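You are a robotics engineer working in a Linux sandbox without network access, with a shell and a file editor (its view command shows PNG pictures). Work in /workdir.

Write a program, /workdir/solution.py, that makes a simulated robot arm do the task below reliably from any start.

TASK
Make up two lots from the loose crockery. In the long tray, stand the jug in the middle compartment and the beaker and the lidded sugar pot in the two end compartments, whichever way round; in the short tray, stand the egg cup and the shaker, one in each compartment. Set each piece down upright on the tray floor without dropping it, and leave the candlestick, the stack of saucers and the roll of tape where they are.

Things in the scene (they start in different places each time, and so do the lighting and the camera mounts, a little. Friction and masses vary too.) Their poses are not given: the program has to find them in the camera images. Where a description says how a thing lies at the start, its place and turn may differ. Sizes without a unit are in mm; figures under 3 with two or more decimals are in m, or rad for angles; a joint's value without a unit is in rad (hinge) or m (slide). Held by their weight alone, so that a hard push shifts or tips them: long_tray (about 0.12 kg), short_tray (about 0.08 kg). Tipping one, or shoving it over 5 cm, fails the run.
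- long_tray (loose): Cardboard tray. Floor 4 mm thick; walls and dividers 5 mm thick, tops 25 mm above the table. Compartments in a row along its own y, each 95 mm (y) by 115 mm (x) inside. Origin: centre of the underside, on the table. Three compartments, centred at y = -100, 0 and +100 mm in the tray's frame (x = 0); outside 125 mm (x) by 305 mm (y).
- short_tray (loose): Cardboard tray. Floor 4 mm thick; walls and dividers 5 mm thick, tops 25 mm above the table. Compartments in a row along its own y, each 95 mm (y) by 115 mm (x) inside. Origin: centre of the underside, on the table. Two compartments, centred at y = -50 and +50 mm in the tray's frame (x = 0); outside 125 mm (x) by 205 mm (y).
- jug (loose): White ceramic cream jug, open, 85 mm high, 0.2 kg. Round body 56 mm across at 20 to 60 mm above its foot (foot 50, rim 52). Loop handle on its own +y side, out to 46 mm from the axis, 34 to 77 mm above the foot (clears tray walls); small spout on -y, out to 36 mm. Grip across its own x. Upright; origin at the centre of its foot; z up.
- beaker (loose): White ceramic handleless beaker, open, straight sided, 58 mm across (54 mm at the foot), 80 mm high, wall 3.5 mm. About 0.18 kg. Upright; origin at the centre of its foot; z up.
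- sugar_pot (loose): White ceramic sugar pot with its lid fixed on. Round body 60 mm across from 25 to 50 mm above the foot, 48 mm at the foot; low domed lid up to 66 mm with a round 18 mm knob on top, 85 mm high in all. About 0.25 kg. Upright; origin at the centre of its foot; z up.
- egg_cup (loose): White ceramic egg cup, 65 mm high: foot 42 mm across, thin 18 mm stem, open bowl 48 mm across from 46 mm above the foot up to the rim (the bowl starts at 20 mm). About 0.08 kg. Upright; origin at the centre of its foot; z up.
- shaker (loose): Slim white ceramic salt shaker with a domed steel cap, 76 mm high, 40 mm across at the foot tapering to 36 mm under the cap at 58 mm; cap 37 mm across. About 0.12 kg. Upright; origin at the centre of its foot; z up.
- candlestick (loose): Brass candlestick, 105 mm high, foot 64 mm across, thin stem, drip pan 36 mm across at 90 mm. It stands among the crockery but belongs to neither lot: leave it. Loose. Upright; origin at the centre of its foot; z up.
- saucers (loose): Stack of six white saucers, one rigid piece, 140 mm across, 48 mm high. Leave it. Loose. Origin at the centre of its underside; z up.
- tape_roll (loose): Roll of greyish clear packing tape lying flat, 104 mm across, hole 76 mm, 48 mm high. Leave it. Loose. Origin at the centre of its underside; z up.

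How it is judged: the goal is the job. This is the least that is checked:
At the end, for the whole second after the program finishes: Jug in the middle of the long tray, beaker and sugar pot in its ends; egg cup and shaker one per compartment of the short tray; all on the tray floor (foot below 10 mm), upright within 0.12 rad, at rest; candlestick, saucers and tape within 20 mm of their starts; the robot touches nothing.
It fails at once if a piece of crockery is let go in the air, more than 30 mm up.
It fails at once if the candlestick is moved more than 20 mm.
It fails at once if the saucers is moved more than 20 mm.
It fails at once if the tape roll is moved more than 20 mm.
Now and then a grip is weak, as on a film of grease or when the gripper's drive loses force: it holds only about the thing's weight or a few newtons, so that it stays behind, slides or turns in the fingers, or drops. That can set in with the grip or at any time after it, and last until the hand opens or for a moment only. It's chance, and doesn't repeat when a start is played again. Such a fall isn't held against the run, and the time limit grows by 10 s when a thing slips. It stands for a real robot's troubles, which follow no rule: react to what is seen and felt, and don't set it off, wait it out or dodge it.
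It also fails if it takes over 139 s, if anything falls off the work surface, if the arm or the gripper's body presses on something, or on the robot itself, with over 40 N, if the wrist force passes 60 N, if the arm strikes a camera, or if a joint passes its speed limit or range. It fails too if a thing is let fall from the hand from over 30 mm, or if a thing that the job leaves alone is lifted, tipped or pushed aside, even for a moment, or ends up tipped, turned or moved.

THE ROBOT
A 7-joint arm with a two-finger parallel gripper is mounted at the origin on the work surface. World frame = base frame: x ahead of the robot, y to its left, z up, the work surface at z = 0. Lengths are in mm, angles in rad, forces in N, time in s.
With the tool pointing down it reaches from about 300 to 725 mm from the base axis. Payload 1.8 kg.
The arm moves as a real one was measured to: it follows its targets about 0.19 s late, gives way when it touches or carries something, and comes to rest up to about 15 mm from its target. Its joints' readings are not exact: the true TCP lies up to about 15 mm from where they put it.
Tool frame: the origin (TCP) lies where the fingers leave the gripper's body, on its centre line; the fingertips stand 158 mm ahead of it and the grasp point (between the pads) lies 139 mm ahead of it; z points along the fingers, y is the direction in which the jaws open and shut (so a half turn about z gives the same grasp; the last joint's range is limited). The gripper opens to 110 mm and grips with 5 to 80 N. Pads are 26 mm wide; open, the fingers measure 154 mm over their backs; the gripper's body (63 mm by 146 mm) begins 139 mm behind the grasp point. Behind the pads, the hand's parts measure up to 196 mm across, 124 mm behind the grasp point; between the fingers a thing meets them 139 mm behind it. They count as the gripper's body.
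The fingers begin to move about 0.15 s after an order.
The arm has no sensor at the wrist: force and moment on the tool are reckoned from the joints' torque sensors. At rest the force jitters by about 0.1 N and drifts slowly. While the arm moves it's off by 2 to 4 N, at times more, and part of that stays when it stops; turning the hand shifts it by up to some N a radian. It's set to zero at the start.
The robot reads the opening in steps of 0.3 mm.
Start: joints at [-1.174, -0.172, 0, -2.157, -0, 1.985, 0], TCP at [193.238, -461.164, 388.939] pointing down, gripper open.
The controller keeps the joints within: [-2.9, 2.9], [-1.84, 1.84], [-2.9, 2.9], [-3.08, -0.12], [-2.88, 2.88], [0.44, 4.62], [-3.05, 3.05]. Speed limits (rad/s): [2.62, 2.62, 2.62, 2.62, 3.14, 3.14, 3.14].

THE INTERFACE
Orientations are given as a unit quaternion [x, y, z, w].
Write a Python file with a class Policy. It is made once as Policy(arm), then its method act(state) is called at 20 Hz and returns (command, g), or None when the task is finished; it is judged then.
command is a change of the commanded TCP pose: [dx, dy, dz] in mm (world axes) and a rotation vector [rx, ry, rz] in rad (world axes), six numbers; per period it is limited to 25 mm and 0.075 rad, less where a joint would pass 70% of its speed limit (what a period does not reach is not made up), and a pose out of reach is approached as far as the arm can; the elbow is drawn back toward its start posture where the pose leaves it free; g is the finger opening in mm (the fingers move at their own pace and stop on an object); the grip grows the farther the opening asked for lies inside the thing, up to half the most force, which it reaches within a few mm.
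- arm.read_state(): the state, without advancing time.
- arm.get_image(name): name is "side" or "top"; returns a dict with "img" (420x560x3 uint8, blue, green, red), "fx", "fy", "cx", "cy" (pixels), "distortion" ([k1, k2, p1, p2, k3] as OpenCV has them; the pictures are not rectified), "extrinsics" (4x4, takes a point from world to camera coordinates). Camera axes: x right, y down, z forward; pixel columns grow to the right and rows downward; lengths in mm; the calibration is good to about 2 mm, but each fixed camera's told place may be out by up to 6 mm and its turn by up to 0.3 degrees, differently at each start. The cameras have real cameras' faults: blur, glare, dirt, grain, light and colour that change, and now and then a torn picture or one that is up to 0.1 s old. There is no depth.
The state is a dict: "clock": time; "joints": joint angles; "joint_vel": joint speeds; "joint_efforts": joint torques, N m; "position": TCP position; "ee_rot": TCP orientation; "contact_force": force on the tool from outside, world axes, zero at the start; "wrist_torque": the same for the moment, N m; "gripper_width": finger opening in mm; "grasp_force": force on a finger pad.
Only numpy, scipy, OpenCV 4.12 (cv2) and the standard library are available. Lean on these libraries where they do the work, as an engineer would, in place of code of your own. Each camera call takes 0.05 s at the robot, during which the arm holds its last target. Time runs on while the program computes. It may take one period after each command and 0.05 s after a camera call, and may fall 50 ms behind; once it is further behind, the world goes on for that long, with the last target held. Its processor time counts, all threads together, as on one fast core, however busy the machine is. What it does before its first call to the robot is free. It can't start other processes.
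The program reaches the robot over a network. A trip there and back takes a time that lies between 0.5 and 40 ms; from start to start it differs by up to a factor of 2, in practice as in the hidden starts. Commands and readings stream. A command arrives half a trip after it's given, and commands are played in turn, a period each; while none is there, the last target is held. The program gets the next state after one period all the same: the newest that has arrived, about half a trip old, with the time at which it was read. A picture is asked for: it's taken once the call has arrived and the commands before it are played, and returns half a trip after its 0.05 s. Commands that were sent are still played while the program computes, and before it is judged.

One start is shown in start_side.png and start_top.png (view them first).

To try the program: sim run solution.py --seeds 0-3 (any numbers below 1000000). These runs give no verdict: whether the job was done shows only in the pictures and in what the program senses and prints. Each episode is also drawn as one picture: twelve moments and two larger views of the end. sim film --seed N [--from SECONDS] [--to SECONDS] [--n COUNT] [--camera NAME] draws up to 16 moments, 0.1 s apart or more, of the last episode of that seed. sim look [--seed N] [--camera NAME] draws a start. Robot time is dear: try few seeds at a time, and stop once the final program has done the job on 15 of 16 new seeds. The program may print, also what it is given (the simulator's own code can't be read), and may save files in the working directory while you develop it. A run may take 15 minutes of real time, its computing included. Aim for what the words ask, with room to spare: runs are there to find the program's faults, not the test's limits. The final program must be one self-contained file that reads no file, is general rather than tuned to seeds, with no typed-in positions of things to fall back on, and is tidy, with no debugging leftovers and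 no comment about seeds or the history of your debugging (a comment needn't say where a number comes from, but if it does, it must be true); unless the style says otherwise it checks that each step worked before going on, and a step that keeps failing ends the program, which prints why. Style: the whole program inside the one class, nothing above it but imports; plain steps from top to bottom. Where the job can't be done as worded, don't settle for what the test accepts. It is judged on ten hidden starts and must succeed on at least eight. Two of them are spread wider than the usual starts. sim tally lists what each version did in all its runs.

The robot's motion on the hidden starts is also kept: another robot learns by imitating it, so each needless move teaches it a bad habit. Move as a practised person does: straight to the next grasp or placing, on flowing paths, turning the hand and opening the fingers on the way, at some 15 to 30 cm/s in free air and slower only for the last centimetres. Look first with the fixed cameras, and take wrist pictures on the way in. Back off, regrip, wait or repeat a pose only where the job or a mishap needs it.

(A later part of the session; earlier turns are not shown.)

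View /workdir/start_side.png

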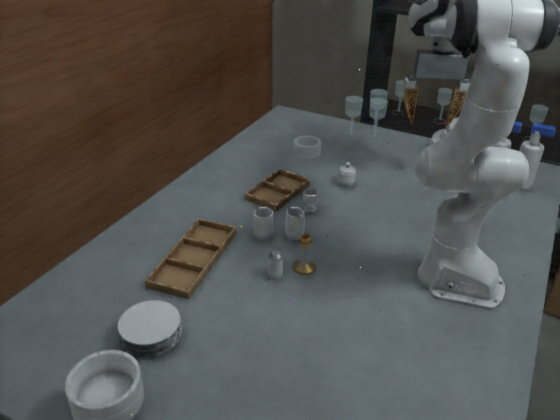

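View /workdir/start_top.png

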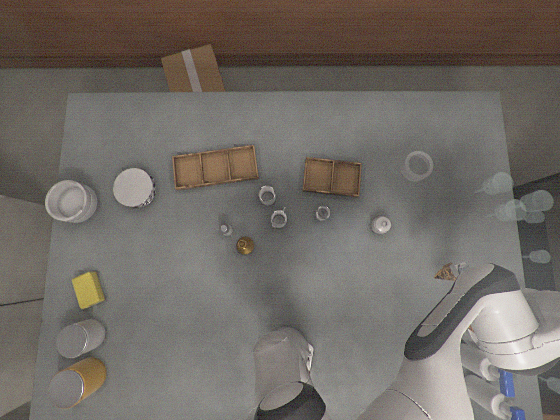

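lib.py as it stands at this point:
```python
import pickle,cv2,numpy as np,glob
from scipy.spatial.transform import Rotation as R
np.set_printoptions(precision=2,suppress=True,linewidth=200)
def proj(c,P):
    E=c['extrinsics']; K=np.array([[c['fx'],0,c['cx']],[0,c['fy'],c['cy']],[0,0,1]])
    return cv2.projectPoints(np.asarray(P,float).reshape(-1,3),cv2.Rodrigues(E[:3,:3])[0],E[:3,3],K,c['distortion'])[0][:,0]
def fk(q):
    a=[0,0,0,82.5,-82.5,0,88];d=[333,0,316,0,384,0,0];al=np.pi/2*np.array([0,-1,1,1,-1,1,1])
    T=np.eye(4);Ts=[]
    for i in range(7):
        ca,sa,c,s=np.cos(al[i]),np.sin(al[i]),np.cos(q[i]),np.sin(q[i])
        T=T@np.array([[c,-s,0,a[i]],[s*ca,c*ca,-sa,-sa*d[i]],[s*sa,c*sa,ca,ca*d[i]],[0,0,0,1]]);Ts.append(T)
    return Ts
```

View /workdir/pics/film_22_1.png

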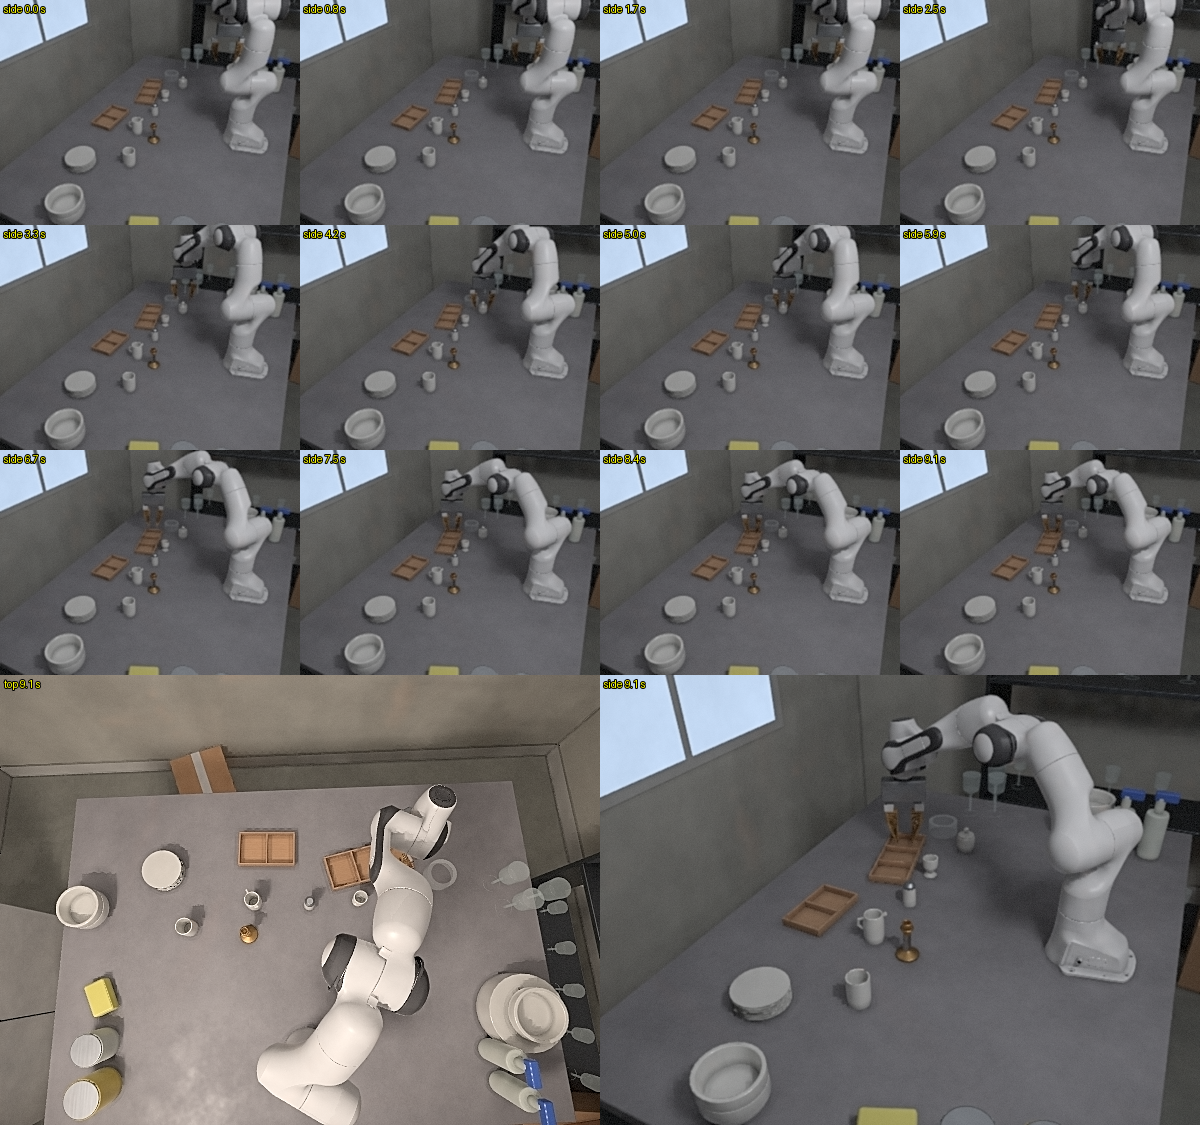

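```bash
cd /workdir; cat > id.py <<'E'
from lib import *
from scipy.optimize import least_squares
def load(f):
    log=pickle.load(open(f,'rb'))[0]
    t=np.array([l[0]['clock'] for l in log]); 
    gp=lambda p,q:p+R.from_quat(q).apply([0,0,139])
    act=np.array([gp(l[0]['position'],l[0]['ee_rot']) for l in log]); cmd=np.array([gp(l[1],l[2]) for l in log])
    cmd=np.vstack([cmd[1:],cmd[-1:]])  # command issued at this state
    return t,cmd,act,log
def model(t,cmd,lags):
    out=[]
    for L in lags:
        tt=np.c_[t,t+.0499].ravel(); cc=np.stack([np.vstack([cmd[:1],cmd[:-1]]),cmd],1).reshape(-1,3)
        out.append(np.c_[tuple(np.interp(t-L,tt,c) for c in cc.T)])
    return np.array(out)
for f in sorted(glob.glob('hand/[hk]*.pkl')):
    t,cmd,act,log=load(f)
    lags=np.arange(0.0,.6,.05); M=model(t,cmd,lags)
    A=(M[1:]-M[0]).reshape(len(lags)-1,-1).T; b=(act-M[0]).ravel()
    w=np.linalg.lstsq(np.vstack([A,30*np.eye(len(lags)-1)]),np.r_[b,np.zeros(len(lags)-1)],rcond=None)[0]
    r=(b-A@w).reshape(-1,3)
    e=[np.sqrt(((act-model(t,cmd,[L-.05,L,L+.05]).mean(0))**2).mean()) for L in (.12,.14,.16,.18,.2)]
    print(f,1-w.sum(),w,r.std(0),np.array(e))
t,cmd,act,log=load('hand/k106233.pkl')
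r=act-model(t,cmd,[.11,.16,.21]).mean(0); v=np.gradient(act,t,axis=0)
np.set_printoptions(precision=1)
for i in range(0,260,3): print('%.2f'%t[i],v[i].round(),r[i],np.round(log[i][0]['joint_vel'],2)*10)
E
python3 id.py
```

```text
hand/h00.pkl -0.037507449909907065 [ 0.08  0.15  0.19  0.21  0.2   0.17  0.12  0.06 -0.   -0.05 -0.07] [3.48 2.94 1.68] [6.1  4.88 3.87 3.26 3.28]
hand/h01.pkl -0.03741430005191315 [ 0.08  0.15  0.19  0.21  0.2   0.17  0.12  0.06 -0.   -0.05 -0.07] [3.48 2.94 1.69] [6.1  4.88 3.87 3.26 3.28]
hand/k106233.pkl -0.1571031756884651 [ 0.1   0.18  0.23  0.22  0.18  0.11  0.08  0.08  0.04 -0.01 -0.06] [3.87 4.46 3.64] [10.51  8.78  7.17  5.72  4.61]
hand/k231284.pkl -0.1506326578459254 [ 0.11  0.19  0.23  0.22  0.17  0.11  0.09  0.08  0.03 -0.03 -0.05] [3.88 4.46 3.63] [9.8  8.1  6.54 5.19 4.32]
hand/k253624.pkl -0.1549927555732551 [ 0.12  0.19  0.23  0.22  0.17  0.11  0.08  0.08  0.03 -0.02 -0.05] [3.88 4.46 3.63] [9.8  8.1  6.54 5.2  4.32]
hand/k469184.pkl -0.15492563620118727 [ 0.12  0.19  0.23  0.22  0.17  0.11  0.08  0.08  0.03 -0.02 -0.05] [3.88 4.46 3.63] [9.8  8.1  6.54 5.2  4.32]
hand/k668022.pkl -0.13788578147766994 [ 0.11  0.19  0.23  0.22  0.17  0.11  0.09  0.08  0.03 -0.02 -0.05] [3.87 4.46 3.89] [9.8  8.11 6.57 5.24 4.38]
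hand/k734003.pkl -0.15495967134342115 [ 0.12  0.19  0.23  0.22  0.17  0.11  0.08  0.08  0.03 -0.02 -0.05] [3.88 4.46 3.63] [9.8  8.1  6.54 5.2  4.32]
0.00 [0. 0. 0.] [-1.5 -1.1  0.7] [-0. -0.  0. -0. -0. -0. -0.]
0.59 [ 5.  4. -2.] [-1.4 -1.   0.7] [-0.  -0.   0.1 -0.  -0.   0.  -0. ]
0.74 [ 87.  69. -43.] [-6.7 -3.8  3.1] [ 0.9  0.   1.3 -0.9 -0.   0.2  0. ]
0.89 [ 229.  148. -102.] [-13.   -9.1   6.3] [ 2.8  0.   2.8 -2.6  0.1  2.5  0. ]
1.04 [ 307.  216. -136.] [-12.2  -9.9   7.4] [ 4.   0.7  3.6 -2.8  0.5  3.5  1.3]
1.19 [ 289.  222. -137.] [-9.4 -6.3  6.9] [ 4.2  1.7  3.4 -1.8  0.2  3.6  1.6]
1.34 [ 214.  173. -109.] [-7.5 -1.5  5.3] [ 3.3  2.2  2.2 -0.5 -0.   2.7  1.2]
1.49 [ 95.  78. -61.] [-4.4  3.3  2.1] [1.9 1.5 0.4 0.  0.  1.3 0.5]
1.64 [  1.  -4. -11.] [-2.   5.4 -1.5] [-0.   0.2 -0.1 -0.  -0.   0.2  0. ]
1.79 [-12. -16.   1.] [-3.6  3.  -1.7] [ 0.1  0.  -0.6  0.   0.   0.1  0. ]
2.06 [7. 6. 0.] [-5.4  1.2 -1.5] [ 0.4 -0.  -0.2 -0.   0.   0.  -0. ]
2.21 [47. 41.  2.] [-7.3  1.6 -1.2] [ 1.2  0.1 -0.   0.1 -0.   0.2 -0.7]
2.36 [117.  75.   5.] [-12.    2.2   0.1] [ 2.5  1.   0.   1.2 -0.   0.  -2.5]
2.51 [185. 104.   2.] [-14.7   2.9   1.7] [ 2.7  2.2  0.9  2.6  0.   0.  -3.7]
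2.66 [225. 115.  -5.] [-15.3   3.7   2.7] [ 2.9  3.3  1.3  3.7 -0.8 -0.  -4.5]
2.81 [248. 118. -10.] [-14.9   3.7   2.9] [ 3.   4.2  1.3  4.7 -1.3  0.  -5. ]
2.96 [241. 122. -13.] [-13.9   3.5   2.5] [ 2.9  4.8  1.1  5.7 -1.6 -0.9 -5.4]
3.11 [222. 115. -11.] [-13.9   4.1   2.1] [ 2.9  4.9  0.8  6.2 -1.6 -1.6 -5.3]
3.26 [193.  96. -11.] [-13.3   4.7   1.7] [ 2.7  4.7  0.3  6.2 -1.4 -1.8 -4.9]
3.41 [150.  71. -13.] [-11.4   5.2   0.8] [ 2.2  3.9 -0.   5.4 -0.9 -1.7 -3.9]
3.56 [ 93.  43. -13.] [-7.7  6.5 -0.6] [ 1.3  2.7  0.   3.6 -0.3 -1.1 -2.3]
3.71 [29. -5. -9.] [-2.8  7.5 -2.3] [ 0.9  1.1 -0.8  1.5 -0.  -0.5 -1. ]
3.86 [  0. -24.   0.] [-1.3  4.6 -3. ] [ 0.7  0.2 -1.   0.4 -0.  -0.2 -0.5]
4.12 [ 1. -1.  0.] [-1.1  0.7 -2.4] [ 0.4 -0.  -0.4  0.1  0.  -0.   0. ]
4.28 [-2. -3. -4.] [ 0.1 -0.6 -2.7] [ 0.8 -0.  -0.8  0.   0.  -0.   0. ]
4.42 [-23.  27. -16.] [ 6.6 -5.1 -4. ] [ 1.1 -0.3 -1.  -0.7  0.6  0.   3.1]
4.58 [-82.  73. -14.] [11.3 -7.1 -6.9] [ 1.4 -2.1 -1.1 -3.2  1.   0.1  5.9]
4.72 [-105.   98.    3.] [14.8 -7.2 -7.6] [ 1.7 -3.7 -1.1 -5.2  1.   1.3  8.1]
4.88 [-133.  111.    9.] [17.5 -6.9 -6.5] [ 1.7 -4.7 -0.9 -6.4  1.   1.7  9.6]
5.03 [-155.  117.    6.] [18.4 -6.8 -5.3] [ 1.6 -5.1 -0.6 -6.9  0.9  1.7 10.6]
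5.17 [-165.  119.    3.] [17.8 -6.7 -4.7] [ 1.5 -5.2 -0.3 -6.8  0.8  1.5 11.1]
5.33 [-164.  115.    2.] [16.3 -6.4 -4.4] [ 1.4 -5.1  0.  -6.4  0.8  1.2 10.9]
5.47 [-154.  102.    2.] [14.  -6.4 -4.1] [ 1.3 -4.8  0.  -5.7  0.8  0.9 10.1]
5.62 [-135.   86.    3.] [11.2 -6.6 -3.7] [ 1.1 -4.3  0.2 -4.8  0.8  0.6  8.6]
5.78 [-107.   68.    3.] [ 8.1 -6.4 -3.3] [ 0.7 -3.5  0.4 -3.8  0.7  0.4  6.7]
5.92 [-71.  41.   4.] [ 4.8 -5.8 -2.8] [ 0.6 -2.4  0.1 -2.5  0.4  0.2  4.3]
6.08 [-30.  12.   4.] [ 1.4 -5.1 -2.2] [ 0.3 -1.2  0.  -1.2  0.   0.2  1.6]
6.22 [-5.  2.  0.] [-0.6 -4.5 -1.9] [ 0.1 -0.2 -0.  -0.3 -0.   0.2  0.4]
6.49 [ 0.  1. -0.] [-1.  -4.6 -2.1] [ 0.2  0.  -0.3 -0.  -0.   0.   0.1]
6.64 [10. 23.  2.] [-1.7 -5.3 -2. ] [ 0.6  0.  -0.1 -0.   0.   0.2 -0. ]
6.79 [ 46. 113.  10.] [-8.  -9.6 -1.3] [ 2.4  0.4  0.2  0.6 -0.   0.3 -0. ]
6.94 [128. 225.  23.] [-15.9 -13.2   1.3] [ 3.2  2.7  1.7  3.3  0.   0.  -0.3]
7.09 [193. 301.  19.] [-19.4 -12.1   4.7] [ 3.6  5.1  2.3  5.9 -0.2  0.  -1.4]
7.24 [225. 316.   6.] [-19.5 -10.5   6.6] [ 3.6  6.9  2.   7.9 -1.8 -0.1 -1.8]
7.39 [209. 306.  -4.] [-19.7  -9.6   6.6] [ 3.6  7.8  1.4  9.6 -2.4 -2.  -2.4]
7.54 [191. 271.  -8.] [-19.9  -8.5   5.6] [ 3.5  7.8  0.6 10.2 -2.3 -2.9 -2.8]
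7.69 [154. 211. -15.] [-18.3  -6.4   4. ] [ 3.1  6.9 -0.   9.3 -1.6 -3.  -2.7]
7.84 [ 97. 130. -23.] [-14.6  -2.    1.1] [ 1.8  4.8 -0.   6.5 -0.7 -2.2 -1.7]
7.99 [ 44.  24. -20.] [-8.8  3.5 -2.5] [ 1.   2.  -0.8  2.6 -0.  -0.9 -0.9]
8.14 [ 21. -22.  -1.] [-4.3  2.4 -4.1] [ 0.6  0.4 -1.   0.8 -0.  -0.4 -0.6]
8.41 [2. 1. 3.] [-1.2 -1.3 -2.7] [ 0.4 -0.  -0.3  0.1 -0.  -0.1 -0.1]
8.56 [-5. 12. -2.] [ 0.  -1.2 -2.8] [ 0.6 -0.  -0.4  0.   0.   0.  -1.3]
8.71 [-27.  40.  -9.] [ 6.3 -0.6 -3.2] [ 0.7 -0.  -0.  -0.2 -0.   0.  -3.1]
8.86 [-90.  42. -17.] [11.9 -0.2 -5.7] [ 1.  -1.2  0.  -2.1 -0.  -0.  -4.8]
9.01 [-126.   60.   -0.] [14.3 -1.1 -7.1] [ 0.9 -2.5  0.5 -3.8  0.1  0.8 -6.2]
9.16 [-155.   78.    8.] [16.1  0.  -6.2] [ 0.8 -3.3  1.  -4.8  0.4  1.3 -7.3]
9.31 [-176.   81.    6.] [16.5  1.5 -5.1] [ 1.  -3.7  1.1 -5.2  0.6  1.5 -7.9]
9.46 [-186.   79.    2.] [15.8  2.4 -4.5] [ 1.2 -3.7  1.1 -5.1  0.8  1.4 -8.3]
9.61 [-186.   74.    1.] [14.5  2.7 -4.3] [ 1.5 -3.5  0.9 -4.8  0.9  1.3 -8.2]
9.76 [-176.   67.    1.] [12.8  2.7 -4.2] [ 1.8 -3.2  0.7 -4.2  0.9  1.1 -7.7]
9.91 [-157.   57.    1.] [11.   2.3 -4. ] [ 1.9 -2.9  0.4 -3.6  0.9  0.8 -6.9]
10.06 [-130.   44.    2.] [ 9.   1.7 -3.8] [ 1.9 -2.3  0.  -2.8  0.7  0.6 -5.6]
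10.21 [-96.  31.   2.] [ 7.   1.  -3.5] [ 1.5 -1.7 -0.  -2.   0.5  0.4 -4. ]
10.36 [-55.  15.   2.] [ 4.4  0.8 -3.2] [ 1.  -1.1 -0.1 -1.2  0.2  0.3 -2.1]
10.51 [-10.  -5.   1.] [ 2.2  0.5 -2.9] [ 0.9 -0.4 -0.9 -0.5  0.   0.2 -0.7]
10.66 [  7. -10.  -1.] [ 2.4 -0.9 -2.9] [ 0.8 -0.  -1.  -0.1  0.   0.1 -0.4]
10.93 [-3.  2. -1.] [ 5.3 -2.1 -3.1] [ 0.4  0.  -0.4 -0.  -0.   0.   0. ]
11.07 [-97.  17. -15.] [ 8.4 -1.  -4.1] [ 1.2 -1.3 -0.1 -1.9  1.1  0.3 -0. ]
11.22 [-281.   38.  -13.] [19.8  3.2 -6.7] [ 3.5 -4.6  0.3 -5.5  2.6  0.3  1.2]
11.38 [-397.   46.   11.] [22.2 10.  -6.8] [ 4.8 -7.2  1.9 -7.2  3.2 -0.   3.7]
11.53 [-334.    2.   19.] [14.2 14.3 -4.1] [ 4.8 -7.3  1.8 -6.5  2.5 -0.   4. ]
11.68 [-119.  -54.   17.] [ 2.9  9.9 -1.4] [ 2.4 -4.6 -0.  -3.7  0.4  0.   1.8]
11.82 [  4. -43.   5.] [-1.5  1.7  0.4] [ 0.2 -1.4 -0.9 -1.2  0.  -0.   0. ]
12.08 [ 3. -3.  0.] [ 1.5 -3.1  1. ] [ 0.5 -0.  -0.7 -0.  -0.   0.   0. ]
12.23 [ -1.   9. -22.] [ 1.4 -2.6  2.8] [ 0.6  0.1 -0.5 -0.7 -0.   1.3 -0. ]
12.38 [  -3.    7. -125.] [ 1.3 -1.2 11. ] [ 0.7  1.8 -0.3 -2.3 -0.   4.7  0.3]
12.53 [  -9.   -8. -215.] [ 0.1 -1.  16.4] [ 0.5  4.3 -0.1 -2.8 -0.5  7.   0.6]
12.68 [ -11.  -17. -207.] [-1.2 -3.2 13.7] [ 0.4  5.3 -0.4 -1.6 -1.2  6.2  0.9]
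12.83 [  -9.   -5. -105.] [-3.1 -5.1  4.4] [ 0.6  3.3 -0.8 -0.  -0.7  2.4  0.4]
12.98 [  1.   2. -15.] [-3.6 -5.2 -2.7] [ 0.8  0.5 -0.8 -0.  -0.3  0.5  0.2]
13.13 [0. 5. 2.] [-3.3 -4.5 -2.7] [ 0.8  0.  -0.8  0.  -0.2  0.1  0.2]
13.28 [2. 4. 2.] [-3.3 -3.9 -1.8] [ 0.7  0.  -0.7  0.  -0.3  0.1  0.2]
13.43 [4. 3. 1.] [-2.8 -3.4  0.7] [ 0.6 -0.  -0.7 -0.  -0.3  0.1  0.2]
13.58 [ 3.  3. -6.] [-2.2 -2.9  2.7] [ 0.6  0.3 -0.6 -0.  -0.3  0.3  0.2]
13.73 [  1.   1. -14.] [-2.  -2.6  3.3] [ 0.6  0.5 -0.6 -0.  -0.3  0.4  0.2]
13.88 [  1.   1. -16.] [-1.9 -2.4  3.3] [ 0.5  0.5 -0.6  0.  -0.3  0.5  0.2]
14.03 [  1.   1. -16.] [-1.8 -2.3  3.1] [ 0.5  0.5 -0.5 -0.  -0.2  0.5  0.2]
```

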